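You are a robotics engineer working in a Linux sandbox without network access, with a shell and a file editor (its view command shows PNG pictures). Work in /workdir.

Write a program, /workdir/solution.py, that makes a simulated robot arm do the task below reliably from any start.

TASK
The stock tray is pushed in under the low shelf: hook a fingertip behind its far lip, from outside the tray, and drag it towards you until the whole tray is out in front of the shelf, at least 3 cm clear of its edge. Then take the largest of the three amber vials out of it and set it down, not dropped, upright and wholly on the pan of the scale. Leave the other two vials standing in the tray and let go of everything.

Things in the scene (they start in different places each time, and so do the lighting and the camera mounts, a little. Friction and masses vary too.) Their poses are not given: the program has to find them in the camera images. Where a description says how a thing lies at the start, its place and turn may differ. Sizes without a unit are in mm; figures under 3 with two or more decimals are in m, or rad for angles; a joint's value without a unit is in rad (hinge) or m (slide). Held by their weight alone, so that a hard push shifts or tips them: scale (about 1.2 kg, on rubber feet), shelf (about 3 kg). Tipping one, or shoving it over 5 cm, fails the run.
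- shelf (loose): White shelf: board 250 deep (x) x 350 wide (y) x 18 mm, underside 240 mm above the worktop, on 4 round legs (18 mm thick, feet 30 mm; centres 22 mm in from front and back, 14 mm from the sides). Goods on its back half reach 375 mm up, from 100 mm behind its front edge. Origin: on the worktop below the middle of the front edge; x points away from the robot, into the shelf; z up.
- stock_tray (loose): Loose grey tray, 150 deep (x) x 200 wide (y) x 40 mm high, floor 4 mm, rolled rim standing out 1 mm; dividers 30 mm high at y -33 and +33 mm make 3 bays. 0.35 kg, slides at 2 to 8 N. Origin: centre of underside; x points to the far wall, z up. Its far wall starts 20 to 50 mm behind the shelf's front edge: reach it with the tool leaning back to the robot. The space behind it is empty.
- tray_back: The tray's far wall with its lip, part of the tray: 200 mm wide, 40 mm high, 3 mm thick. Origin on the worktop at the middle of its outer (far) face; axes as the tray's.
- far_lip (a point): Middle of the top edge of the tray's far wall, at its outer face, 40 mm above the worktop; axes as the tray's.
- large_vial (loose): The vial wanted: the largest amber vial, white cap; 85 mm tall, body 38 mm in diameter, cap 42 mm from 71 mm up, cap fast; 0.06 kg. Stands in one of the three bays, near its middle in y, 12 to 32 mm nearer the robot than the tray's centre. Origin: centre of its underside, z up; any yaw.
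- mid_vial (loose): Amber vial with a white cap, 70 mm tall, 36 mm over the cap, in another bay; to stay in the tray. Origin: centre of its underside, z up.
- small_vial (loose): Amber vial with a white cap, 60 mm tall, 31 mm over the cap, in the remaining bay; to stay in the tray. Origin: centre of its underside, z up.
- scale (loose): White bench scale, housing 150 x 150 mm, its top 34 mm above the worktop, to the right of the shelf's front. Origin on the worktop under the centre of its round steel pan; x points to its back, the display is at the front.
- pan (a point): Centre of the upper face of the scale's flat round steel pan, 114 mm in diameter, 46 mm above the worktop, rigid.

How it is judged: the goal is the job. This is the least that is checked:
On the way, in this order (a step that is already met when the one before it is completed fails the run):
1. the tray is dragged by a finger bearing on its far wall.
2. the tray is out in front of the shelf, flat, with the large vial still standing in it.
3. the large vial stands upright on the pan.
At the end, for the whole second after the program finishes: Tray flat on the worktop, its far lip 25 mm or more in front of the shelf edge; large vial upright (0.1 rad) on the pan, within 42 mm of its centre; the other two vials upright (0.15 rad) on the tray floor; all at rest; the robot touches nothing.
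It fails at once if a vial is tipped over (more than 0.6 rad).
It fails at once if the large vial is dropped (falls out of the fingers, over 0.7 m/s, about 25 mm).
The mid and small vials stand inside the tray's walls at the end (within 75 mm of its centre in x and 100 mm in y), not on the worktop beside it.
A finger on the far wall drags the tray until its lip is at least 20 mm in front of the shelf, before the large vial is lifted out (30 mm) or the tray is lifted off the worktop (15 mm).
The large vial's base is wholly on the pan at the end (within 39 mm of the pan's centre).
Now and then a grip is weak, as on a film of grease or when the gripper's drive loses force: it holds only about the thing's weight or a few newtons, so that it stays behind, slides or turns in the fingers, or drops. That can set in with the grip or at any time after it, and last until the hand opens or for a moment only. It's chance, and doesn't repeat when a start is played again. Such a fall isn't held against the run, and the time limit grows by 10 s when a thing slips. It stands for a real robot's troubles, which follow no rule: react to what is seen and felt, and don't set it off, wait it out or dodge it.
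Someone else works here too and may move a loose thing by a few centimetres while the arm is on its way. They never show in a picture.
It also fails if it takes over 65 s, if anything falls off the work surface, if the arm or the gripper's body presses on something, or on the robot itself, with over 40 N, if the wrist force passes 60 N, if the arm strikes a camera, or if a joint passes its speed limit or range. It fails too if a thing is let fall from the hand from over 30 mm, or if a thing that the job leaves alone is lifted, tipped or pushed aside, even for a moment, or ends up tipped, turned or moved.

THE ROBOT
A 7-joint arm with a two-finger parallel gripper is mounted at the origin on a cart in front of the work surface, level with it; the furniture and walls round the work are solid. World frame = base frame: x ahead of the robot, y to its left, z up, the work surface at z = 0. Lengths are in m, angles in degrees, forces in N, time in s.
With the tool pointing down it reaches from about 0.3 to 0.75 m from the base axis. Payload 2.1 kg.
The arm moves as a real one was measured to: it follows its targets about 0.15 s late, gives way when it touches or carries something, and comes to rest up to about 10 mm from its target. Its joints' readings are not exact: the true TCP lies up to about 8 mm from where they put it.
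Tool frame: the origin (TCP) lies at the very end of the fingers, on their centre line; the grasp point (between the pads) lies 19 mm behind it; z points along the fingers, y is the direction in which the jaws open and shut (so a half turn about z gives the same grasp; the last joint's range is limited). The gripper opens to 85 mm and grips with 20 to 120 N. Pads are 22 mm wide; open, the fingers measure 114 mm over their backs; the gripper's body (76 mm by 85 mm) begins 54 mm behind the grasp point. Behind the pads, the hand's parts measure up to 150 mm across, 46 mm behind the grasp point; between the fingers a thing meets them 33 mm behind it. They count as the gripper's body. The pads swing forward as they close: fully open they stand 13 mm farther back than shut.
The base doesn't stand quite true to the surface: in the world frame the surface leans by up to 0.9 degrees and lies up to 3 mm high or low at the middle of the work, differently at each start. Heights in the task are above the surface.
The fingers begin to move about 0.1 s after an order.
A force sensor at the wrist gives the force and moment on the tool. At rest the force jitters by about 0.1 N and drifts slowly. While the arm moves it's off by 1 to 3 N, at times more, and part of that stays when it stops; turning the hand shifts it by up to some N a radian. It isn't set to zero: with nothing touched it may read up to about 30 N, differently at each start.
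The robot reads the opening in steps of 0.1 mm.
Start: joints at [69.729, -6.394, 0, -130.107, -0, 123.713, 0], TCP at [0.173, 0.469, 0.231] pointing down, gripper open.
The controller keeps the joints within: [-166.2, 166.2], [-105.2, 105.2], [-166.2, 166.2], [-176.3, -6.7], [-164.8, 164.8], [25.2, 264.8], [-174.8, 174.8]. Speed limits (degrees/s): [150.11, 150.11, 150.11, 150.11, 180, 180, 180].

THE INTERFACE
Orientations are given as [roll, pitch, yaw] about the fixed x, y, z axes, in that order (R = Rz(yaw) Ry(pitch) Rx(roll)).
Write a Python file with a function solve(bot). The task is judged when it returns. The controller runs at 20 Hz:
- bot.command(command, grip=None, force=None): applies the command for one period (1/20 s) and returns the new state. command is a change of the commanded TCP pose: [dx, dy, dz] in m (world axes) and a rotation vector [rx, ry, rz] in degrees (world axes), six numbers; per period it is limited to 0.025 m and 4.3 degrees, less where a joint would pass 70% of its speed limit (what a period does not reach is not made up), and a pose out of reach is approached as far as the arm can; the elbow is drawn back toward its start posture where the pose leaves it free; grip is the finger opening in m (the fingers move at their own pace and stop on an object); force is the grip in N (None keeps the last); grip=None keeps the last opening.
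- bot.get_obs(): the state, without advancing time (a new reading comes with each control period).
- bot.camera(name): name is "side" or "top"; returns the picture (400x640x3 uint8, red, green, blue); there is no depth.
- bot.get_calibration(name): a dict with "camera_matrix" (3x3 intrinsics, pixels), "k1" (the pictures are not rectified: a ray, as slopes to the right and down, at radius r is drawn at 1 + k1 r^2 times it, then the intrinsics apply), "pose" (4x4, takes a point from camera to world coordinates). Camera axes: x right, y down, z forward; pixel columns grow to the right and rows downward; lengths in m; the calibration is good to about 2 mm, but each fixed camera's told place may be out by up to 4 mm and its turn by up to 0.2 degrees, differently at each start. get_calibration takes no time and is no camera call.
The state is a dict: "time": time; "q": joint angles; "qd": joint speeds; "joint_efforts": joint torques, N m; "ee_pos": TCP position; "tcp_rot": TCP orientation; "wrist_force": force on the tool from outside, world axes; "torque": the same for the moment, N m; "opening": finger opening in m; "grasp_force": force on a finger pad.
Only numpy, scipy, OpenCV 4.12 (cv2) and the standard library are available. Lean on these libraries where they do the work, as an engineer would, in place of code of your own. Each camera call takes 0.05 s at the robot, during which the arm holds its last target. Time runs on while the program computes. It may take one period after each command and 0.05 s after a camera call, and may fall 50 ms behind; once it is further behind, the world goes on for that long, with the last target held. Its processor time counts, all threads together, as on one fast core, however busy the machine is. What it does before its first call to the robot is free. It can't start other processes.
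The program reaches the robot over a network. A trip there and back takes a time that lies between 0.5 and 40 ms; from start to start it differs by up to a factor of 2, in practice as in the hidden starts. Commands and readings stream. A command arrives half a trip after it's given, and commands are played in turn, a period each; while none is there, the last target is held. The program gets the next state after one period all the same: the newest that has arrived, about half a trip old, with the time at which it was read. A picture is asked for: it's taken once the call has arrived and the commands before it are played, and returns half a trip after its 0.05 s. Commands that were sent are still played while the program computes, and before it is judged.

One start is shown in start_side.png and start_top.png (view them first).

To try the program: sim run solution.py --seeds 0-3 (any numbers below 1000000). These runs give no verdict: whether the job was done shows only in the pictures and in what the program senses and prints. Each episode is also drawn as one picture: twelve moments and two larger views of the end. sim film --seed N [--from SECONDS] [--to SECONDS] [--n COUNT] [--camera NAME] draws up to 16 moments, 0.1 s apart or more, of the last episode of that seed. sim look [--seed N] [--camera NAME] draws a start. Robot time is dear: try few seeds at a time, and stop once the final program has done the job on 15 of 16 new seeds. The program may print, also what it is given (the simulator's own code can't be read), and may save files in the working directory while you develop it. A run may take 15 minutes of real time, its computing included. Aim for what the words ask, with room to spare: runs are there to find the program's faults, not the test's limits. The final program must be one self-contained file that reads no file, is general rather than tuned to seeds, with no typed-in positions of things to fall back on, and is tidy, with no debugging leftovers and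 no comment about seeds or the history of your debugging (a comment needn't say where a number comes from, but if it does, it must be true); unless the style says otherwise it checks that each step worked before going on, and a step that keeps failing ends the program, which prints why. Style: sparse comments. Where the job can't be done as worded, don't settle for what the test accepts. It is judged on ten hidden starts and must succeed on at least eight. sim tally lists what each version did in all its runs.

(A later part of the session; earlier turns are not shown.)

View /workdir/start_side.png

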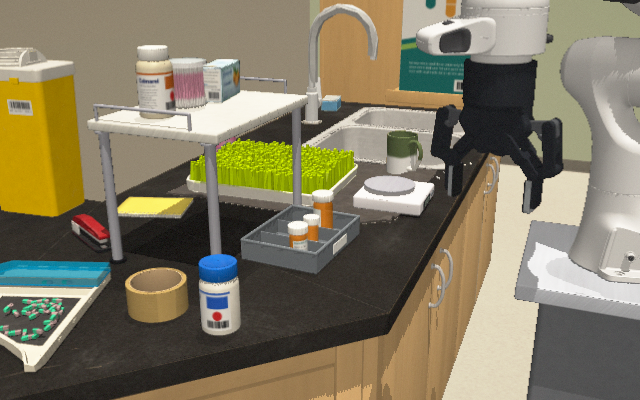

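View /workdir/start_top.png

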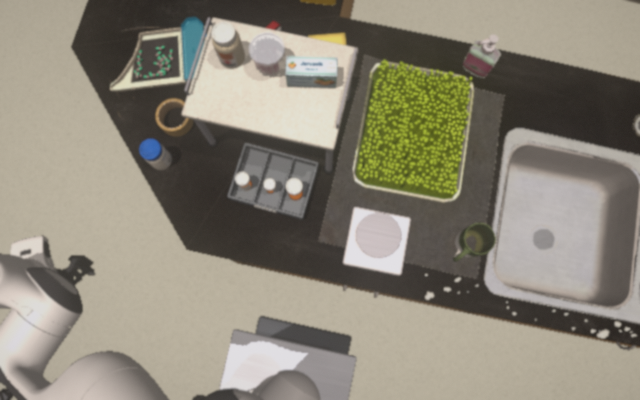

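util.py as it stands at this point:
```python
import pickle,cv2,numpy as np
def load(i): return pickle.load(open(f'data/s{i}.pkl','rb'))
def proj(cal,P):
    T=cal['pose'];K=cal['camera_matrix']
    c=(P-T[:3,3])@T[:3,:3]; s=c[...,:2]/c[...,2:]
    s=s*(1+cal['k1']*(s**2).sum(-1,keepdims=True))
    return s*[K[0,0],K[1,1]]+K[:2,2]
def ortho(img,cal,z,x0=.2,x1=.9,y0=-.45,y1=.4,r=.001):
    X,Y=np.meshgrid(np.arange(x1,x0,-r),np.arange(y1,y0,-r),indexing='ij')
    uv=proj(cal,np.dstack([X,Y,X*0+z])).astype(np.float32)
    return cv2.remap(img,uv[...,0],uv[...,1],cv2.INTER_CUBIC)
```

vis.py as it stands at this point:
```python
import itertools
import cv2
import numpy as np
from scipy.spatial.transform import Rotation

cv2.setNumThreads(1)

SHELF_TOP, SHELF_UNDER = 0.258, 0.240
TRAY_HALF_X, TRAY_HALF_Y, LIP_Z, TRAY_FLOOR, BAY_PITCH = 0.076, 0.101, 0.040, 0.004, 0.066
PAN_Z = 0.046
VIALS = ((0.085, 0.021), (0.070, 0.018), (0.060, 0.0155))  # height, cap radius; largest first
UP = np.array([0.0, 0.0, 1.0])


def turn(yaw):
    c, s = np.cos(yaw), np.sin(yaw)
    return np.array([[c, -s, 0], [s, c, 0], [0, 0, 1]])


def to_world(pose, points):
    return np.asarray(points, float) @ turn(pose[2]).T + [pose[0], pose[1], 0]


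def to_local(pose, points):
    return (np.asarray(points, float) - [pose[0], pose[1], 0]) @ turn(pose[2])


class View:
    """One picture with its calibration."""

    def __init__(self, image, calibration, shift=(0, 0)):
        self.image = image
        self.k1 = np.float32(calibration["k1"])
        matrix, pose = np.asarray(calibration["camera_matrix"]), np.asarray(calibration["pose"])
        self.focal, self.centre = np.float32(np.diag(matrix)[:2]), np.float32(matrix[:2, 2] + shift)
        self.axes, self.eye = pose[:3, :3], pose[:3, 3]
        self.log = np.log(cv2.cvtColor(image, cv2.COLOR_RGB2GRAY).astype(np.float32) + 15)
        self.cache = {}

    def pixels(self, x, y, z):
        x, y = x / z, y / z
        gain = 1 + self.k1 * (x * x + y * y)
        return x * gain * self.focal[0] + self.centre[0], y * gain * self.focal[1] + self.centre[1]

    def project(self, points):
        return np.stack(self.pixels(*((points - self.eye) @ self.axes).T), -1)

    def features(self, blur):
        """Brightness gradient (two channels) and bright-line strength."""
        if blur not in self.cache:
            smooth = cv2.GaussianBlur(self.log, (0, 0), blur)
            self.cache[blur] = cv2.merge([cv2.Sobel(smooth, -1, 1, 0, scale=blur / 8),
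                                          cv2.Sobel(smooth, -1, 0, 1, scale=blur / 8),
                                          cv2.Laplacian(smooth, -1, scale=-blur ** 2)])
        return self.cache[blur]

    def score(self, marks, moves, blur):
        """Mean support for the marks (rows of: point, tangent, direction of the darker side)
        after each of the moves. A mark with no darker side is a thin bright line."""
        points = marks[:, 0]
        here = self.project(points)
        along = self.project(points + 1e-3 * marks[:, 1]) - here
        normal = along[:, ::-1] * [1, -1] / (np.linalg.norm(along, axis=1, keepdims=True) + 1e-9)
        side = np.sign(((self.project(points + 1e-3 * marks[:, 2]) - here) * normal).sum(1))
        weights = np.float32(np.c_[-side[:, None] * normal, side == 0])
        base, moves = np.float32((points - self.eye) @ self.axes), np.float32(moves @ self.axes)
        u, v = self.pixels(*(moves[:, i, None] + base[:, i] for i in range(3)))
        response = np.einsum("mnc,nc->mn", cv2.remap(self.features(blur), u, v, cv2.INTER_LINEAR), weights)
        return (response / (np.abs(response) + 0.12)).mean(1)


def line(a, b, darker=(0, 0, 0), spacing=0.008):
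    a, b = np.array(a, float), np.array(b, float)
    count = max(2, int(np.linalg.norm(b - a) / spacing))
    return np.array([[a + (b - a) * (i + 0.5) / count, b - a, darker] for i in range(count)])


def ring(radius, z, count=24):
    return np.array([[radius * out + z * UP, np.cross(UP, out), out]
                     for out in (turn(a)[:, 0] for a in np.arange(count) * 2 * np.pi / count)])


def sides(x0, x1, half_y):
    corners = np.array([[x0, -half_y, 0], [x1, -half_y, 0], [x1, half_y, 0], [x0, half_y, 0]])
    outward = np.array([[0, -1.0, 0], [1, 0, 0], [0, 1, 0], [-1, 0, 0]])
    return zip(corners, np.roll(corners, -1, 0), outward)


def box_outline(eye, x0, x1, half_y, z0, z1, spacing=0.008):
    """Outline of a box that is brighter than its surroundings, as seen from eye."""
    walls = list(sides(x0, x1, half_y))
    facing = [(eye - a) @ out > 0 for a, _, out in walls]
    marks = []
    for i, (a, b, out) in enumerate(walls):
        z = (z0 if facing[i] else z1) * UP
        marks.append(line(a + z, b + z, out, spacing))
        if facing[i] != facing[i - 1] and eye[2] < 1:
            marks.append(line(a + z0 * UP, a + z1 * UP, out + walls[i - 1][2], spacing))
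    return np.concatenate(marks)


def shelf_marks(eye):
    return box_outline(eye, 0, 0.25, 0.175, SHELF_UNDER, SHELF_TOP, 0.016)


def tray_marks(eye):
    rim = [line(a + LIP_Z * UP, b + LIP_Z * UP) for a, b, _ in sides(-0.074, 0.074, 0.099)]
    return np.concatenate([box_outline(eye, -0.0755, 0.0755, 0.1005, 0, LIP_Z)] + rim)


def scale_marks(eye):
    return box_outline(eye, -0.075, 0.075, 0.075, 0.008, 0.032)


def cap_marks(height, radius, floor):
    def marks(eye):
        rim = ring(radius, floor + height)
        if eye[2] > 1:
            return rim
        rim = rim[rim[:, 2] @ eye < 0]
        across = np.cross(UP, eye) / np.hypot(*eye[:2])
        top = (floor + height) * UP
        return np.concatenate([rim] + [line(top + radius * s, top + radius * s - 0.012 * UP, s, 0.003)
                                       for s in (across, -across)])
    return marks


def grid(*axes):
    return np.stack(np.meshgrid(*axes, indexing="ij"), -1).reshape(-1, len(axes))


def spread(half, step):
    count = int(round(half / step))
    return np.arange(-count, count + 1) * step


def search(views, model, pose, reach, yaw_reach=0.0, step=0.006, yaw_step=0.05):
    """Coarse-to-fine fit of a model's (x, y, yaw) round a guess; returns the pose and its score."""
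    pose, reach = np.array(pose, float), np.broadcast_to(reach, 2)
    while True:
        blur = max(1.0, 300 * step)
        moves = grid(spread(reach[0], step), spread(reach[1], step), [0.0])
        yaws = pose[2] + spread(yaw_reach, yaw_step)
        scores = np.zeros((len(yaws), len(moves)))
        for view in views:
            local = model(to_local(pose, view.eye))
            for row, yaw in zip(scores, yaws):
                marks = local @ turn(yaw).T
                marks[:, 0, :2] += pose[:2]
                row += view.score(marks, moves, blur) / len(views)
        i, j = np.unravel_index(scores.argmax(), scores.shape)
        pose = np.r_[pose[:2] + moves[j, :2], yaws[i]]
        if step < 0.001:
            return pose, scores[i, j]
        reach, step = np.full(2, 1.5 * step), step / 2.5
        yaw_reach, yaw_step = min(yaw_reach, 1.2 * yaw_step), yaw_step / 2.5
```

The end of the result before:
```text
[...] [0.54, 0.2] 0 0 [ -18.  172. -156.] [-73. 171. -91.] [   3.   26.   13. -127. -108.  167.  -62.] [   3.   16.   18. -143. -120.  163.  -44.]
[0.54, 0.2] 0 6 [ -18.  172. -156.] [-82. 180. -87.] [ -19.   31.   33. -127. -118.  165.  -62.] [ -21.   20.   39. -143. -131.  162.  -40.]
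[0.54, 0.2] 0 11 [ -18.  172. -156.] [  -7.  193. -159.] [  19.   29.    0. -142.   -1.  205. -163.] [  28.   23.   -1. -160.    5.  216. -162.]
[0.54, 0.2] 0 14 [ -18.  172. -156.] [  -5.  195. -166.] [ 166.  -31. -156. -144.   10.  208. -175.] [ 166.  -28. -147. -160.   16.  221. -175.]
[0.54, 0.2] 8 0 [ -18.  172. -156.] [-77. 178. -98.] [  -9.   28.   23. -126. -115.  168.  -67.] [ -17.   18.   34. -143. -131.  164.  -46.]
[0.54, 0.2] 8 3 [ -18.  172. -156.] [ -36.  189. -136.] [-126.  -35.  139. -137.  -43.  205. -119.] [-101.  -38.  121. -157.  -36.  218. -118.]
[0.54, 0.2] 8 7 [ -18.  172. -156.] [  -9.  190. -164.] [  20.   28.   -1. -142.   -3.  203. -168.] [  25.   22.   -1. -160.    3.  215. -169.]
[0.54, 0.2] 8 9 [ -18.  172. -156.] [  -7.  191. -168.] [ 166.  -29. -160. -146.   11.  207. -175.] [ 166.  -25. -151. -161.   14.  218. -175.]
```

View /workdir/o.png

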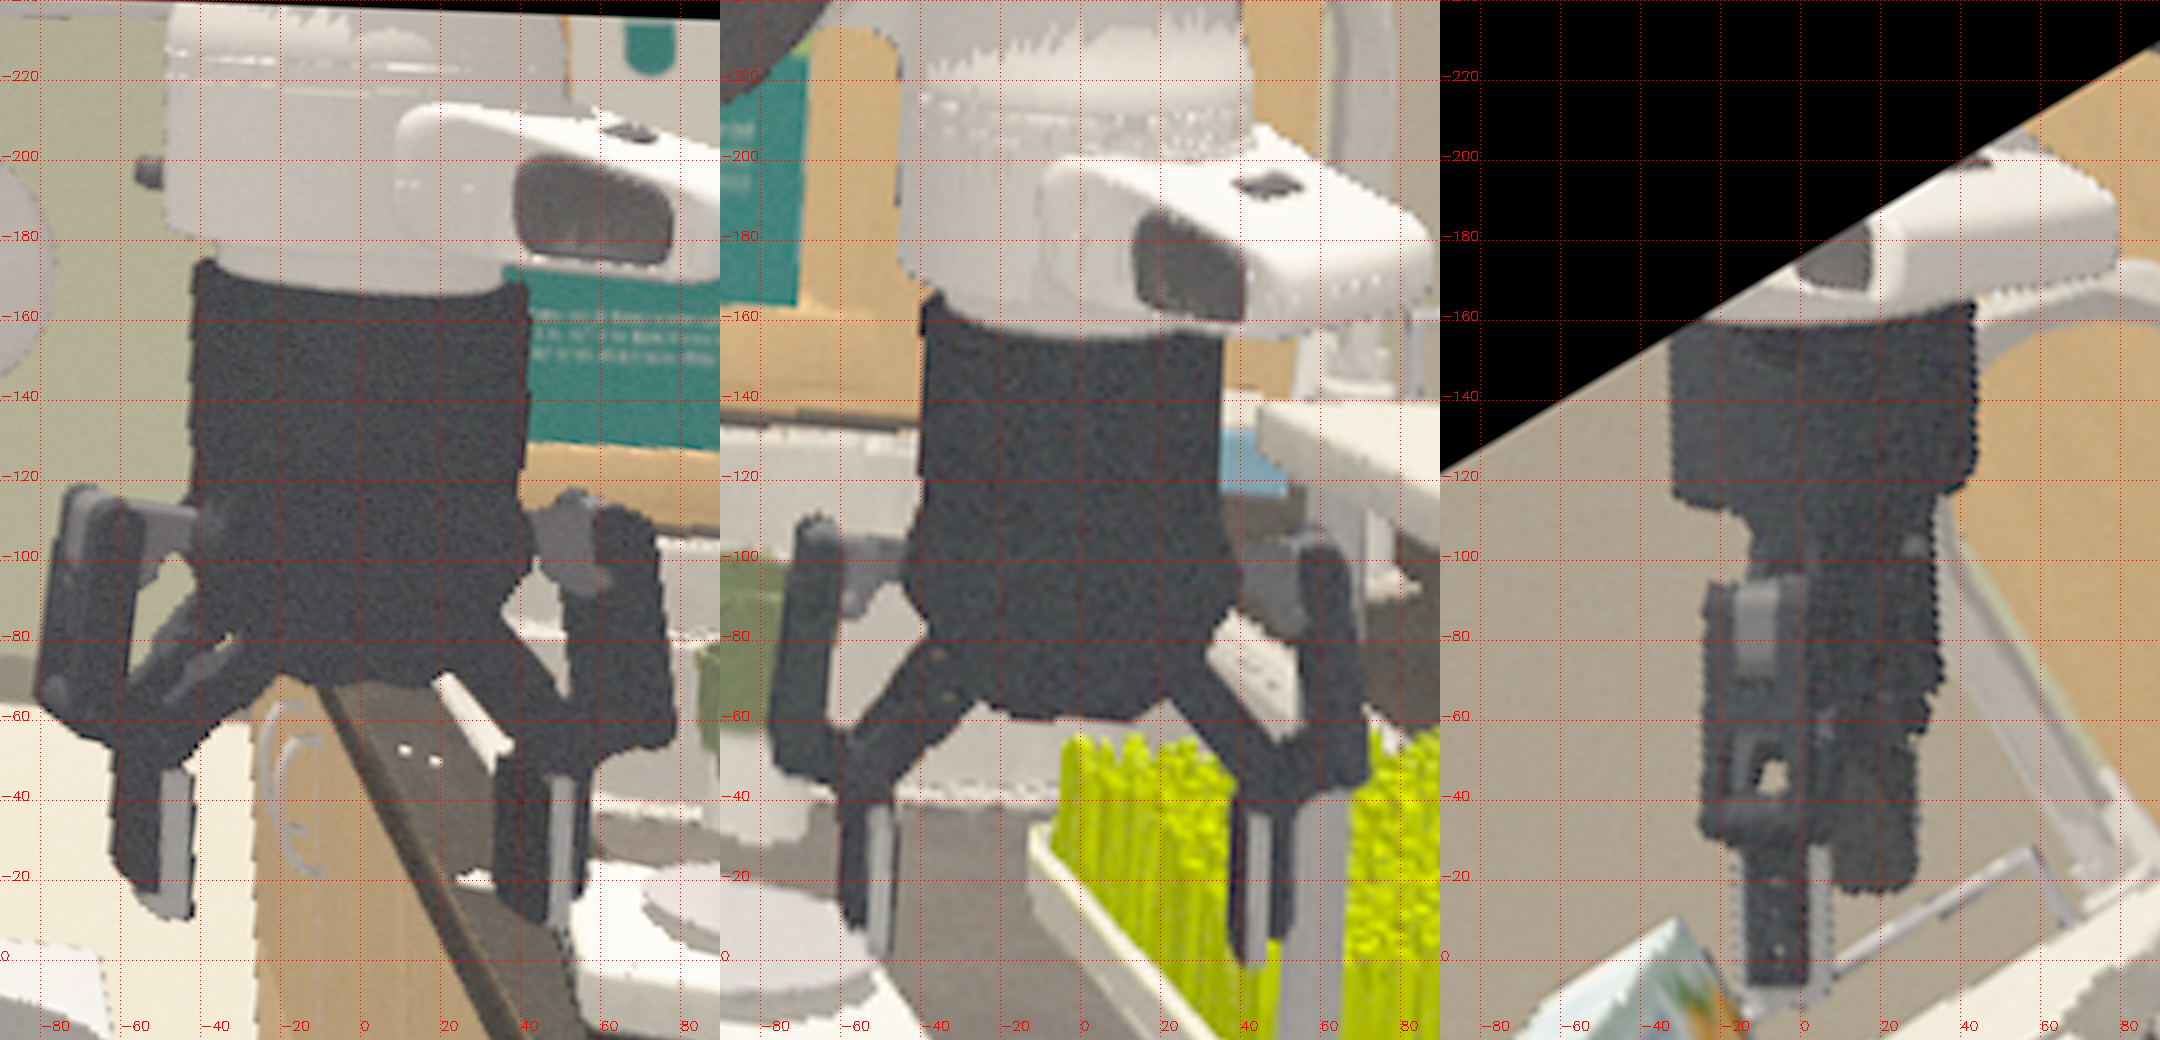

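```bash
cd /workdir; cat > solution.py <<'E'
"""Drag the stock tray out from under the shelf and stand its largest vial on the scale.

Things are found by fitting their outlines to the pictures. Flat poses are (x, y, yaw) in the
top camera's world; the side camera and the hand are both registered to that.
"""
import itertools
from collections import deque

import cv2
import numpy as np
from scipy.spatial.transform import Rotation

cv2.setNumThreads(1)

UP = np.array([0.0, 0.0, 1.0])
SHELF_TOP, SHELF_UNDER = 0.258, 0.240
TRAY_HALF_X, TRAY_HALF_Y, LIP_Z, TRAY_FLOOR = 0.076, 0.101, 0.040, 0.004
BAYS = (-0.066, 0.0, 0.066)
VIALS = ((0.085, 0.021), (0.070, 0.018), (0.060, 0.0155))  # height and cap radius, largest first
VIAL_HEIGHT, CAP_RADIUS = VIALS[0]
PAN = np.array([0.012, 0.0, 0.046])  # from the middle of the scale's housing

OPEN, HOOK_OPENING, GRIP_FORCE = 0.085, 0.040, 50.0
PAD_HALF, BODY_HALF, KNUCKLE_HALF, WRIST_RADIUS = 0.011, 0.038, 0.020, 0.046
HOOK_DEPTH, HOOK_GAP = 0.019, 0.009
PULL_CLEAR, MIN_CLEAR = 0.047, 0.036
GRASP_DEPTH = 0.031
ATTEMPTS = 4


class Failure(Exception):
    pass


# ---------------------------------------------------------------- geometry

def turn(yaw):
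    c, s = np.cos(yaw), np.sin(yaw)
    return np.array([[c, -s, 0], [s, c, 0], [0, 0, 1]])


def to_world(pose, points):
    return np.asarray(points, float) @ turn(pose[2]).T + [pose[0], pose[1], 0]


def to_local(pose, points):
    return (np.asarray(points, float) - [pose[0], pose[1], 0]) @ turn(pose[2])


def azimuth(point):
    return np.arctan2(point[1], point[0])


def unit(vector):
    return vector / np.linalg.norm(vector)


def spread(half, step):
    count = int(round(half / step))
    return np.arange(-count, count + 1) * step


def grid(*axes):
    return np.stack(np.meshgrid(*axes, indexing="ij"), -1).reshape(-1, len(axes))


# ---------------------------------------------------------------- outline models
# A mark is three rows: a point, the outline's tangent there and the direction of its darker
# side. A mark without a darker side is a thin bright line.

def line(a, b, darker=(0, 0, 0), spacing=0.008):
    count = max(2, int(np.linalg.norm(b - a) / spacing))
    return np.array([[a + (b - a) * (i + 0.5) / count, b - a, darker] for i in range(count)])


def ring(radius, z, count=24):
    outward = [turn(angle)[:, 0] for angle in np.arange(count) * 2 * np.pi / count]
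    return np.array([[radius * out + z * UP, np.cross(UP, out), out] for out in outward])


def walls(x0, x1, half_y):
    corners = np.array([[x0, -half_y, 0], [x1, -half_y, 0], [x1, half_y, 0], [x0, half_y, 0]])
    outward = np.array([[0, -1.0, 0], [1, 0, 0], [0, 1, 0], [-1, 0, 0]])
    return list(zip(corners, np.roll(corners, -1, 0), outward))


def overhead(eye):
    return eye[2] > np.hypot(eye[0], eye[1])


def box_outline(eye, x0, x1, half_y, z0, z1, spacing=0.008):
    faces = walls(x0, x1, half_y)
    facing = [(eye - a) @ out > 0 for a, _, out in faces]
    marks = []
    for i, (a, b, out) in enumerate(faces):
        z = (z0 if facing[i] else z1) * UP
        marks.append(line(a + z, b + z, out, spacing))
        if facing[i] != facing[i - 1] and not overhead(eye):
            marks.append(line(a + z0 * UP, a + z1 * UP, out + faces[i - 1][2], spacing))
    return np.concatenate(marks)


def shelf_marks(eye):
    return box_outline(eye, 0, 0.25, 0.175, SHELF_UNDER + 0.006, SHELF_TOP, 0.016)


def tray_marks(eye):
    rim = [line(a + LIP_Z * UP, b + LIP_Z * UP) for a, b, _ in walls(-0.074, 0.074, 0.099)]
    return np.concatenate([box_outline(eye, -0.0755, 0.0755, 0.1005, 0, LIP_Z)] + rim)


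def scale_marks(eye):
    housing = box_outline(eye, -0.075, 0.075, 0.075, 0.008, 0.032)
    if overhead(eye):
        return housing
    pan = ring(0.057, 0) + [PAN, 0 * UP, 0 * UP]
    behind_pan = (housing[:, 2] @ unit(eye) < -0.6) & (np.abs(housing[:, 0, 0] - PAN[0]) < 0.06)
    return np.concatenate([housing[~behind_pan], pan[pan[:, 2] @ unit(eye) < -0.3]])


def cap_marks(top, radius):
    def marks(eye):
        rim = ring(radius, top)
        if overhead(eye):
            return rim
        across = unit(np.cross(UP, eye))
        flanks = [line(top * UP + radius * s, (top - 0.012) * UP + radius * s, s, 0.003)
                  for s in (across, -across)]
        return np.concatenate([rim[rim[:, 2] @ eye < 0]] + flanks)
    return marks


def hand_parts():
    """Convex pieces of the open hand in the tool frame, and of the wrist that may hide it."""
    def slab(half_x, outline):
        return np.array([[x, y, z] for x in (-half_x, half_x) for y, z in outline]) / 1000

    def drum(radius, z0, z1):
        return np.concatenate([ring(radius, z)[:, 0] for z in (z0, z1)])

    finger = [slab(11, [(42.5, -13), (50, -13), (50, -51), (42.5, -51)]),
              slab(8, [(50, -14), (57, -22), (57, -56), (50, -56)]),
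              slab(13, [(44, -56), (57, -50), (73, -55), (75, -62), (69, -112), (63, -117), (56, -112)]),
              slab(19, [(44, -56), (50, -51), (56, -58), (18, -104), (8, -96)]),
              slab(6, [(30, -113), (60, -116), (60, -92), (30, -100)])]
    palm = slab(20, [(-18, -71), (18, -71), (42, -100), (37, -118), (-37, -118), (-42, -100)])
    hand = finger + [part * [1, -1, 1] for part in finger] + [palm, drum(0.0375, -0.120, -0.174)]
    handle = slab(40, [(0, -165), (110, -165), (110, -215), (0, -215)]) @ turn(-np.pi / 4).T
    return hand, [drum(0.050, -0.165, -0.340), handle]


# ---------------------------------------------------------------- vision

class View:
    """One picture with its calibration."""

    def __init__(self, image, calibration, correction=0.0):
        matrix, pose = np.asarray(calibration["camera_matrix"]), np.asarray(calibration["pose"])
        self.k1 = np.float32(calibration["k1"])
        self.focal, self.centre = np.float32(np.diag(matrix)[:2]), np.float32(matrix[:2, 2])
        self.axes, self.eye = pose[:3, :3], pose[:3, 3] + correction
        self.image = image
        self.grey = cv2.cvtColor(image, cv2.COLOR_RGB2GRAY).astype(np.float32)
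        self.cache = {}

    def pixels(self, x, y, z):
        x, y = x / z, y / z
        gain = 1 + self.k1 * (x * x + y * y)
        return x * gain * self.focal[0] + self.centre[0], y * gain * self.focal[1] + self.centre[1]

    def project(self, points):
        return np.stack(self.pixels(*((points - self.eye) @ self.axes).T), -1)

    def features(self, blur):
        """Gradient (two channels) and bright-line strength, relative to the local brightness."""
        if blur not in self.cache:
            smooth = cv2.GaussianBlur(self.grey, (0, 0), blur)
            level = cv2.blur(smooth, (13, 13)) + 15
            self.cache[blur] = cv2.merge([cv2.Sobel(smooth, -1, 1, 0, scale=blur / 8) / level,
                                          cv2.Sobel(smooth, -1, 0, 1, scale=blur / 8) / level,
                                          cv2.Laplacian(smooth, -1, scale=-blur ** 2) / level])
        return self.cache[blur]

    def support(self, u, v, weights, blur):
        sampled = cv2.remap(self.features(blur), np.float32(u), np.float32(v), cv2.INTER_LINEAR)
        response = np.einsum("mnc,nc->mn", sampled, np.float32(weights))
        return (response / (np.abs(response) + 0.12)).mean(1)

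    def score(self, model, pose, moves, blur):
        """How well the picture shows the model at the pose, after each of the moves."""
        points, tangents, darker = (model(to_local(pose, self.eye)) @ turn(pose[2]).T).swapaxes(0, 1)
        points = points + [pose[0], pose[1], 0]
        here = self.project(points)
        along = self.project(points + 1e-3 * tangents) - here
        normal = along[:, ::-1] * [1, -1] / (np.linalg.norm(along, axis=1, keepdims=True) + 1e-9)
        side = np.sign(((self.project(points + 1e-3 * darker) - here) * normal).sum(1))
        base, moves = np.float32((points - self.eye) @ self.axes), np.float32(moves @ self.axes)
        u, v = self.pixels(*(moves[:, i, None] + base[:, i] for i in range(3)))
        return self.support(u, v, np.c_[-side[:, None] * normal, side == 0], blur)

    def hand_scorer(self, position, rotation, zoom=3):
        """Like score, for the silhouette of the open, black hand."""
        origin = self.project(position) - 130
        masks = np.zeros((2, 260 * zoom, 260 * zoom), np.uint8)
        for mask, parts in zip(masks, hand_parts()):
            for part in parts:
                corners = (self.project(position + rotation.apply(part)) - origin) * zoom
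                cv2.fillConvexPoly(mask, cv2.convexHull(np.int32(corners.round())), 255)
        contours = cv2.findContours(masks[0], cv2.RETR_EXTERNAL, cv2.CHAIN_APPROX_NONE)[0]
        x, y = np.concatenate(contours)[::2 * zoom, 0].T
        inward_y, inward_x = np.gradient(cv2.GaussianBlur(np.float32(masks[0]), (0, 0), zoom))
        weights = -np.c_[inward_x[y, x], inward_y[y, x], 0 * x]
        weights /= np.linalg.norm(weights, axis=1, keepdims=True) + 1e-6
        outline = np.c_[x, y] / zoom + origin
        shown = (masks[1][y, x] == 0) & (outline[:, 1] > 8)
        outline, weights = outline[shown], weights[shown]
        middle = position + rotation.apply([0, 0, -0.06])

        def scorer(moves, blur):
            shift = self.project(middle + moves) - self.project(middle)
            return self.support(shift[:, :1] + outline[:, 0], shift[:, 1:] + outline[:, 1], weights, blur)
        return scorer


def fit_pose(views, model, guess, reach, yaw_reach=0.0, step=0.006, yaw_step=0.05):
    """Coarse-to-fine search for a model's flat pose round a guess; returns it with its score."""
    pose, reach = np.array(guess, float), np.broadcast_to(reach, 2)
    while True:
        moves = grid(spread(reach[0], step), spread(reach[1], step), [0.0])
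        yaws = pose[2] + spread(yaw_reach, yaw_step)
        scores = np.mean([[view.score(model, [*pose[:2], yaw], moves, max(1.0, 300 * step))
                           for yaw in yaws] for view in views], 0)
        i, j = np.unravel_index(scores.argmax(), scores.shape)
        pose = np.r_[pose[:2] + moves[j, :2], yaws[i]]
        if step < 0.001:
            return pose, scores[i, j]
        reach, step = np.full(2, 1.5 * step), step / 2.5
        yaw_reach, yaw_step = min(yaw_reach, 1.2 * yaw_step), yaw_step / 2.5


def fit_move(scorers, directions, reach):
    """The move, within the span of the directions, that the scorers support best, and its score."""
    best = np.zeros(3)
    for half, step in ((reach, 0.002), (0.002, 0.0005)):
        moves = best + grid(*[spread(half, step)] * len(directions)) @ np.array(directions)
        scores = np.mean([scorer(moves, 1.0) for scorer in scorers], 0)
        best = moves[scores.argmax()]
    return best, scores.max()


def require(name, fit, least):
    if fit[1] < least:
        raise Failure(f"the {name} can't be made out in the picture")
    return fit[0]


def find_vials(top, tray):
    """The three vials' poses, largest first: the best sharing out of the bays among the cap sizes."""
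    fits = [[fit_pose([top], cap_marks(TRAY_FLOOR + height, radius),
                      [*to_world(tray, [0, bay, 0])[:2], 0], (0.056, 0.016), step=0.002)
             for bay in BAYS] for height, radius in VIALS]
    shares = [[row[bay] for row, bay in zip(fits, bays)] for bays in itertools.permutations(range(3))]
    return max(shares, key=lambda share: sum(score for _, score in share))


class Scene:
    """What the cameras last showed of the shelf, the tray, the vials and the scale."""

    def __init__(self, bot):
        self.bot = bot
        self.side_correction = np.zeros(3)
        top, side = self.top(), self.side()
        self.shelf = require("shelf", fit_pose([top], shelf_marks, [0.55, 0, 0], (0.2, 0.4), 0.3, 0.01, 0.075), 0.3)
        self.tray = np.r_[to_world(self.shelf, [-0.04, 0, 0])[:2], self.shelf[2]]
        self.scale = np.r_[to_world(self.shelf, [-0.1, -0.38, 0])[:2], 0]
        self.update_tray(top, 0.1)
        self.update_vials(top)
        self.update_scale(top, 0.18)
        self.side_correction = self.register(side, [(tray_marks, self.tray)] + self.caps())
        self.scale_correction = self.register(side, [(scale_marks, self.scale)])

    def top(self):
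        return View(self.bot.camera("top"), self.bot.get_calibration("top"))

    def side(self, correction=None):
        correction = self.side_correction if correction is None else correction
        return View(self.bot.camera("side"), self.bot.get_calibration("side"), correction)

    @staticmethod
    def register(view, things):
        """The shift of the camera that lines its picture up with things of known pose."""
        scorers = [lambda moves, blur, thing=thing: view.score(*thing, moves, blur) for thing in things]
        return -fit_move(scorers, view.axes.T[:2], 0.02)[0]

    def caps(self):
        return [(cap_marks(TRAY_FLOOR + height, radius), pose) for (height, radius), pose in zip(VIALS, self.vials)]

    def update_shelf(self, top):
        self.shelf = require("shelf", fit_pose([top], shelf_marks, self.shelf, 0.06, 0.15), 0.25)

    def update_tray(self, top, reach):
        self.tray = require("tray", fit_pose([top], tray_marks, self.tray, reach, 0.35), 0.2)

    def update_vials(self, top):
        self.vials = [require("vial", fit, 0.2) for fit in find_vials(top, self.tray)]

    def update_scale(self, top, reach):
        guess = np.r_[self.scale[:2], 0]
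        self.scale = require("scale", fit_pose([top], scale_marks, guess, reach, 0.5, 0.008, 0.1), 0.3)

    def tray_clearance(self):
        corners = to_world(self.tray, [[TRAY_HALF_X, y, 0] for y in (-TRAY_HALF_Y, TRAY_HALF_Y)])
        return -to_local(self.shelf, corners)[:, 0].max()

    def pan(self):
        return to_world(self.scale, PAN)


# ---------------------------------------------------------------- motion

def tool_rotation(position, tilt, spin):
    """The tool leans back by tilt in the arm's own plane, which keeps the wrist from swinging round."""
    return Rotation.from_euler("ZYZX", [azimuth(position), -tilt, spin, np.pi])


class Arm:
    LAG, GAIN = 4, 0.12

    def __init__(self, bot):
        self.bot = bot
        self.state = bot.get_obs()
        self.offset = np.zeros(3)  # where the cameras see the hand, less where the joints put it
        self.bias = np.zeros(3)  # added to the commands to make up for sag and friction
        self.goal = self.sent = np.array(self.state["ee_pos"])
        self.sent_rotation = self.rotation()
        self.tilt, self.spin = 0.0, azimuth(self.sent_rotation.apply([1, 0, 0])) - azimuth(self.goal)
        self.trail = deque([self.goal] * self.LAG, self.LAG)

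    def position(self):
        return self.state["ee_pos"] + self.offset

    def rotation(self):
        return Rotation.from_euler("xyz", self.state["tcp_rot"], degrees=True)

    def step(self, grip=None, track=True):
        error = self.trail[0] - self.state["ee_pos"]
        if track and np.linalg.norm(error) > 0.0007:
            self.bias = np.clip(self.bias + self.GAIN * np.clip(error, -0.008, 0.008), -0.025, 0.025)
        self.trail.append(self.goal)
        target = self.goal + self.bias
        rotation = tool_rotation(target, self.tilt, self.spin)
        command = np.r_[target - self.sent, (rotation * self.sent_rotation.inv()).as_rotvec(degrees=True)]
        self.state = self.bot.command(command, grip, GRIP_FORCE)
        self.sent, self.sent_rotation = target, rotation

    def move(self, position, tilt=None, spin=None, speed=0.35, stop=None):
        """A straight, eased move of the given top speed. False if stop() cut it short."""
        start = np.r_[self.goal, self.tilt, self.spin]
        end = np.r_[position - self.offset, self.tilt if tilt is None else tilt, self.spin if spin is None else spin]
        change = end - start
        swing = np.hypot(azimuth(end) - azimuth(start) + change[4], change[3])
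        seconds = np.pi / 2 * max(np.linalg.norm(change[:3]) / speed, swing / 1.25, abs(change[4]) / 1.8, 0.25)
        for phase in np.linspace(0, np.pi, int(20 * seconds) + 2)[1:]:
            now = start + change * (1 - np.cos(phase)) / 2
            self.goal, self.tilt, self.spin = now[:3], now[3], now[4]
            self.step()
            if stop and stop():
                self.halt()
                return False
        return True

    def halt(self):
        self.goal = np.array(self.state["ee_pos"])
        self.trail.extend([self.goal] * self.LAG)
        self.step(track=False)

    def settle(self, tolerance=0.0015, periods=24):
        for count in range(periods):
            before = self.state["ee_pos"]
            self.step()
            still = np.linalg.norm(self.state["ee_pos"] - before) < 0.0004
            if count >= self.LAG and still and np.linalg.norm(self.goal - self.state["ee_pos"]) < tolerance:
                return

    def fingers(self, opening):
        """Moves the fingers and waits until they stand."""
        for count in range(40):
            before = self.state["opening"]
            self.step(opening, track=False)
            if count > 4 and abs(self.state["opening"] - before) < 0.0002:
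                return

    def force_guard(self, limit):
        rest = np.array(self.state["wrist_force"])
        return lambda: np.linalg.norm(self.state["wrist_force"] - rest) > limit

    def holding(self):
        return 0.034 < self.state["opening"] < 0.048


def hook_pose(lip, heading, lean, gap):
    """TCP, tilt and spin that lay both fingers' flanks over the lip, gap short of touching it."""
    normal = turn(heading) @ [np.cos(lean), 0, np.sin(lean)]
    position = lip
    for _ in range(3):
        radial, tangent = turn(azimuth(position)).T[:2]
        axis = unit(np.cross(tangent, normal))
        position = lip + (PAD_HALF + gap) * normal + (HOOK_DEPTH + 0.003) * axis
    tilt = np.arctan2(axis @ radial, -axis[2])
    spin = np.arctan2(-normal @ tangent, -normal @ np.cross(tangent, -axis)) % (2 * np.pi)
    return position, tilt, spin


# ---------------------------------------------------------------- the job

class Job:
    def __init__(self, bot):
        self.bot = bot
        self.arm = Arm(bot)
        self.scene = Scene(bot)

    def run(self):
        self.register_hand()
        self.repeat(self.pull_tray, "the tray would not come clear of the shelf")
        self.repeat(self.move_vial, "the large vial could not be stood on the pan")
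        print("done: the tray is out and the large vial stands on the pan")

    @staticmethod
    def repeat(action, complaint):
        if not any(action() for _ in range(ATTEMPTS)):
            raise Failure(complaint)

    def see_hand(self, views, directions, reach):
        arm = self.arm
        scorers = [view.hand_scorer(arm.position(), arm.rotation()) for view in views]
        move, score = fit_move(scorers, directions, reach)
        dbg("hand", views, arm, move, score)
        if score > 0.2:
            arm.offset = arm.offset + move
        return score > 0.2

    def register_hand(self):
        """Shows the hand to both cameras, with the white shelf behind it, to learn the arm's error."""
        arm, scene = self.arm, self.scene
        spot = to_world(scene.shelf, [0.015, -0.02, SHELF_TOP + 0.06])
        arm.move(spot - 0.1 * turn(azimuth(spot))[:, 0] + 0.015 * UP, 0.35, 2.7)
        arm.move(spot, 0.62, 2.8)
        arm.settle(0.004)
        if not self.see_hand([scene.top(), scene.side()], np.eye(3), 0.018):
            raise Failure("the hand can't be made out in the pictures")

    def choose_lean(self, lip, heading):
        """The lean that shares the room best between wrist and shelf, and between hand and vials."""
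        scene = self.scene
        leans = np.radians(np.arange(28, 39))
        depth = to_local(scene.shelf, lip)[0]
        room = [(SHELF_UNDER - LIP_Z) * np.sin(leans) - depth * np.cos(leans) - PAD_HALF - WRIST_RADIUS - HOOK_GAP]
        for (height, radius), vial in zip(VIALS, scene.vials):
            x, y, _ = to_local([*lip[:2], heading], [*vial[:2], 0])
            overhang = (BODY_HALF if abs(y + 0.015) < 0.04 + radius else KNUCKLE_HALF) - PAD_HALF
            rise = TRAY_FLOOR + height - LIP_Z
            room.append((-x - radius) * np.cos(leans) - rise * np.sin(leans) - overhang + 0.006)
        dbg("room", np.degrees(leans[np.min(room, 0).argmax()]), np.array(room)[:, np.min(room, 0).argmax()], depth)
        return leans[np.min(room, 0).argmax()]

    def plan_hook(self):
        tray = self.scene.tray
        lip = to_world(tray, [TRAY_HALF_X, 0, LIP_Z])
        heading = min(tray[2], azimuth(lip) - 0.22)  # keeps the last joint within its range
        lip = lip + turn(heading)[:, 0] * 0.03 * np.sin(tray[2] - heading)
        return lip, heading, self.choose_lean(lip, heading)

    def things_moved(self):
        """Looks again at the shelf and the tray, past the hand."""
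        scene = self.scene
        top, side = scene.top(), scene.side()
        shelf, tray = scene.shelf, scene.tray
        scene.update_shelf(top)
        seen, score = fit_pose([top, side], tray_marks, tray, 0.06, 0.25, 0.004)
        dbg("recheck", scene.shelf - shelf, seen - tray, score)
        if score > 0.15 and np.linalg.norm((seen - tray) * [1, 1, 0.1]) > 0.004:
            scene.tray = seen
            scene.vials = [np.r_[to_world(seen, to_local(tray, [*vial[:2], 0]))[:2], 0] for vial in scene.vials]
            return True
        return np.linalg.norm(scene.shelf[:2] - shelf[:2]) > 0.005

    def pull_tray(self):
        arm, scene = self.arm, self.scene
        for attempt in range(ATTEMPTS):
            lip, heading, lean = self.plan_hook()
            hook, tilt, spin = hook_pose(lip, heading, lean, HOOK_GAP)
            axis = tool_rotation(hook, tilt, spin).apply(UP)
            if attempt == 0:
                arm.move(hook - 0.35 * axis, tilt, spin)
                arm.step(HOOK_OPENING)
            arm.move(hook - 0.11 * axis, tilt, spin, 0.25)
            arm.settle(0.003)
            if not self.things_moved():
                break
        else:
            raise Failure("the tray does not stay where it is")

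        blocked = arm.force_guard(9.0)
        if arm.move(hook - 0.04 * axis, speed=0.12, stop=blocked):
            arm.settle()
            if arm.move(hook, speed=0.06, stop=blocked):
                arm.settle(0.003)
                dbg("hooked", arm)
                self.drag(lip, heading, lean)
        axis = arm.rotation().apply(UP)
        arm.move(arm.position() - (0.125 - arm.position()[2]) / -axis[2] * axis, speed=0.2)
        arm.step(OPEN)
        upright = arm.position()
        upright[2] = 0.2
        upright -= turn(scene.shelf[2])[:, 0] * max(0.02, to_local(scene.shelf, upright)[0] + 0.12)
        arm.move(upright, 0.0)
        self.survey()
        scene.update_vials(self.picture)
        dbg("pulled", scene.tray_clearance(), scene.tray, scene.shelf, scene.vials)
        return scene.tray_clearance() >= MIN_CLEAR

    def drag(self, lip, heading, lean):
        """Draws the tray out along its own length, clear of the legs, squaring it with the shelf."""
        arm, scene = self.arm, self.scene
        back = -turn(scene.tray[2])[:, 0]
        final = min(scene.shelf[2], azimuth(lip + 0.08 * back) - 0.22)
        depth = to_local(scene.shelf, lip)[0]
        travel = depth + PULL_CLEAR + TRAY_HALF_Y * abs(np.sin(final - scene.shelf[2]))
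        jammed = arm.force_guard(25.0)
        first = max(depth, 0.005)
        if (arm.move(*hook_pose(lip + first * back, heading, lean, 0), speed=0.05, stop=jammed)
                and arm.move(*hook_pose(lip + travel * back, final, lean, 0), speed=0.06, stop=jammed)):
            arm.settle(0.002, 10)
        dbg("dragged", arm)
        arm.move(arm.position() - 0.008 * back + 0.004 * UP)

    def survey(self):
        """Takes the arm out of the top camera's way and looks at everything again."""
        arm, scene = self.arm, self.scene
        side = azimuth(scene.tray) + 0.47
        arm.move(turn(side) @ [0.40, 0, 0.2], 0.0, np.pi / 2 + scene.tray[2] - side)
        arm.settle(0.02)
        self.picture = top = scene.top()
        scene.update_shelf(top)
        scene.update_tray(top, 0.13)
        scene.update_scale(top, 0.06)

    def move_vial(self):
        arm, scene = self.arm, self.scene
        vial = np.r_[scene.vials[0][:2], TRAY_FLOOR]
        if self.pick(vial) and self.carry() and self.set_down():
            pass
        self.survey()
        return True

    def pick(self, base):
        arm, scene = self.arm, self.scene
        top = base + VIAL_HEIGHT * UP
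        arm.move(top + 0.035 * UP, 0.0, np.pi / 2 + scene.tray[2] - azimuth(top), 0.25)
        arm.settle()
        side = scene.side()
        self.see_hand([side], [[1, 0, 0], UP], 0.008)
        seen, score = fit_pose([side], cap_marks(top[2], CAP_RADIUS), [*top[:2], 0], 0.012, step=0.002)
        dbg("cap", seen[:2] - top[:2], score)
        if not arm.move(top - GRASP_DEPTH * UP, speed=0.08, stop=arm.force_guard(8.0)):
            return False
        arm.settle()
        dbg("atgrasp", arm)
        arm.fingers(0.0)
        dbg("closed", arm)
        return arm.holding()

    def carry(self):
        arm, scene = self.arm, self.scene
        hang = VIAL_HEIGHT - GRASP_DEPTH
        arm.move(np.r_[arm.position()[:2], 0.1 + hang], speed=0.12)
        scene.update_scale(scene.top(), 0.06)
        over = scene.pan() + (0.04 + hang) * UP
        arm.move(over, spin=arm.spin + azimuth(arm.position()) - azimuth(over), speed=0.25)
        arm.settle(0.003)
        seen, score = fit_pose([scene.side(scene.scale_correction)], scale_marks, scene.scale, 0.06, 0.2, 0.004)
        dbg("scale", seen - scene.scale, score)
        return arm.holding()

    def set_down(self):
        arm, scene = self.arm, self.scene
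        down = scene.pan() + (VIAL_HEIGHT - GRASP_DEPTH) * UP
        rest = arm.state["wrist_force"][2]
        touched = arm.move(down - 0.012 * UP, speed=0.03, stop=lambda: arm.state["wrist_force"][2] - rest > 4)
        dbg("touch", touched, arm.position() - down, arm)
        arm.fingers(OPEN)
        arm.move(np.r_[arm.position()[:2], 0.2], speed=0.15)
        return True


def dbg(*args):
    pass


def solve(bot):
    try:
        Job(bot).run()
    except Failure as failure:
        print("stopped:", failure)
E
cat > t2.py <<'E'
from solution import *
import pickle,time
from util import load
np.set_printoptions(precision=4,suppress=True,linewidth=200)
class B:
    def __init__(s,d):s.d=d
    def camera(s,n):return s.d[n]
    def get_calibration(s,n):return s.d[n+'_cal']
for i in range(14):
    t=time.process_time();S=Scene(B(load(i)));t=time.process_time()-t
    F=find_vials(S.top(),S.tray)
    sd=S.side()
    e=S.register(sd,[(tray_marks,S.tray)]);e2=S.register(sd,[(shelf_marks,S.shelf)])
    pan=fit_pose([S.top()],lambda e:ring(.057,.046,48)*np.array([1,1,-1])[:,None],[*S.pan()[:2],0],.008,step=.002)
    print(i,round(t,2),'d',round(to_local(S.shelf,to_world(S.tray,[.075,0,0]))[0],4),[round(float(to_local(S.tray,[*v[:2],0])[1]),3) for v in S.vials],(1000*S.side_correction).round(),(1000*S.scale_correction).round(),(1000*e).round(),(1000*e2).round(),to_local(S.scale,[*pan[0][:2],0]))
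log,pics,ct,cs=pickle.load(open('exp1.pkl','rb'))
S=Scene(B(load(0)))
def ro(o):return Rotation.from_euler('xyz',o['tcp_rot'],True)
ims=[]
for k in (2,6,7,0):
    t,s,o=pics[k];V=[View(t,ct),View(s,cs,S.side_correction)][0 if k==2 else 1:]
    sc=[v.hand_scorer(o['ee_pos'],ro(o)) for v in V]
    if k==2: m,q=fit_move(sc,np.eye(3),.018);m0=m
    else:
        m,q=fit_move([V[0].hand_scorer(o['ee_pos']+m0,ro(o))],[[1,0,0],UP],.008);m=m+m0
    print(k,m,q)
    for v in V:
        c=v.project(o['ee_pos'])-[60,90];im=cv2.warpAffine(v.image,np.array([[5,0,-5*c[0]],[0,5,-5*c[1]]]),(600,600),flags=cv2.INTER_CUBIC);im=(255*(im/255.)**.6).astype(np.uint8)
        for p in hand_parts()[0]: cv2.polylines(im,[cv2.convexHull(np.int32((v.project(o['ee_pos']+m+ro(o).apply(p))-c)*5))],True,(255,0,0))
        ims.append(im)
ims.append(ims[0]*0)
cv2.imwrite('o.png',np.vstack([np.hstack(ims[:3]),np.hstack(ims[3:])])[...,::-1])
p,t,s=hook_pose(np.array([.6,.2,.04]),0,.56,0);print(p,t,s,tool_rotation(p,t,s).as_matrix())
print(tool_rotation(np.array([.173,.469,0]),0,0).as_euler('xyz',True))
E
python t2.py
```

View /workdir/o.png

```text
0 0.31 d 0.0366 [-0.067, 0.063, 0.002] [4. 0. 3.] [ 2. -1.  6.] [-1. -0.  0.] [5. 1. 2.] [ 0.0092 -0.0007  0.    ]
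1 0.24 d 0.0326 [0.003, 0.063, -0.062] [-1.  0. -2.] [-0.  1. -3.] [ 0.  0. -0.] [-2. -3.  6.] [0.0086 0.003  0.    ]
2 0.23 d 0.0356 [0.07, -0.066, 0.003] [-1. -2.  4.] [-1. -3.  7.] [1. 0. 0.] [ 2.  1. -0.] [ 0.0082 -0.0042  0.    ]
3 0.22 d 0.0289 [-0.007, -0.068, 0.068] [-2. -1.  1.] [-1. -1.  1.] [ 1.  1. -0.] [-13.  -4.  -2.] [0.0094 0.0015 0.    ]
4 0.22 d 0.0341 [0.068, 0.001, -0.065] [-4. -2.  2.] [-6. -2. -1.] [ 1.  1. -1.] [ 2. -0.  3.] [0.008 0.002 0.   ]
5 0.23 d 0.0266 [0.004, 0.069, -0.067] [-0.  0. -0.] [-3. -2.  3.] [ 1.  1. -0.] [ 0. -0.  1.] [0.007  0.0035 0.    ]
6 0.23 d 0.0397 [0.071, -0.071, -0.004] [-0.  0. -1.] [-2. -1. -0.] [ 0.  0. -0.] [2. 0. 2.] [0.0063 0.0033 0.    ]
7 0.22 d 0.0302 [-0.002, -0.066, 0.066] [ 0.  1. -3.] [ 1. -0.  1.] [ 1.  1. -1.] [-15.  -5.  -1.] [0.0086 0.0015 0.    ]
8 0.23 d 0.0303 [0.068, -0.001, -0.063] [ 0.  1. -3.] [-2.  1. -5.] [1. 0. 0.] [3. 0. 2.] [0.0052 0.0048 0.    ]
9 0.23 d 0.036 [-0.064, 0.068, -0.003] [ 2. -3. 10.] [ 1. -2.  8.] [ 0.  0. -0.] [-20.  -8.   1.] [0.0062 0.0019 0.    ]
10 0.22 d 0.0316 [0.002, -0.068, 0.068] [-1. -1.  2.] [-2. -2.  3.] [ 0.  0. -0.] [ 2. -0.  2.] [0.01   0.0032 0.    ]
11 0.22 d 0.0282 [-0.07, 0.063, 0.0] [-13.  -6.   3.] [-15.  -6.   1.] [ 1.  1. -0.] [3. 1. 0.] [ 0.0048 -0.0018  0.    ]
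12 0.22 d 0.0325 [0.0, 0.066, -0.062] [-1. -0.  0.] [-2.  0. -2.] [ 0.  0. -1.] [  2.   4. -10.] [0.0046 0.0039 0.    ]
13 0.23 d 0.0243 [0.066, -0.069, 0.003] [4. 2. 0.] [3. 1. 0.] [0. 0. 0.] [ 1. -1.  3.] [0.0073 0.0015 0.    ]
2 [-0.0015 -0.0005 -0.004 ] 0.4601859
6 [ 0.0005 -0.0005 -0.003 ] 0.5329184
7 [ 0.001  -0.0005 -0.005 ] 0.6072049
0 [ 0.0015 -0.0005 -0.005 ] 0.41828102
Traceback (most recent call last):
  File "/workdir/t2.py", line 33, in <module>
    p,t,s=hook_pose(np.array([.6,.2,.04]),0,.56,0);print(p,t,s,tool_rotation(p,t,s).as_matrix())
                                                               ~~~~~~~~~~~~~^^^^^^^
  File "/workdir/solution.py", line 323, in tool_rotation
    return Rotation.from_euler("ZYZX", [azimuth(position), -tilt, spin, np.pi])
           ~~~~~~~~~~~~~~~~~~~^^^^^^^^^^^^^^^^^^^^^^^^^^^^^^^^^^^^^^^^^^^^^^^^^
  File "scipy/spatial/transform/_rotation.pyx", line 1413, in scipy.spatial.transform._rotation.Rotation.from_euler
ValueError: Expected axis specification to be a non-empty string of upto 3 characters, got ZYZX
```

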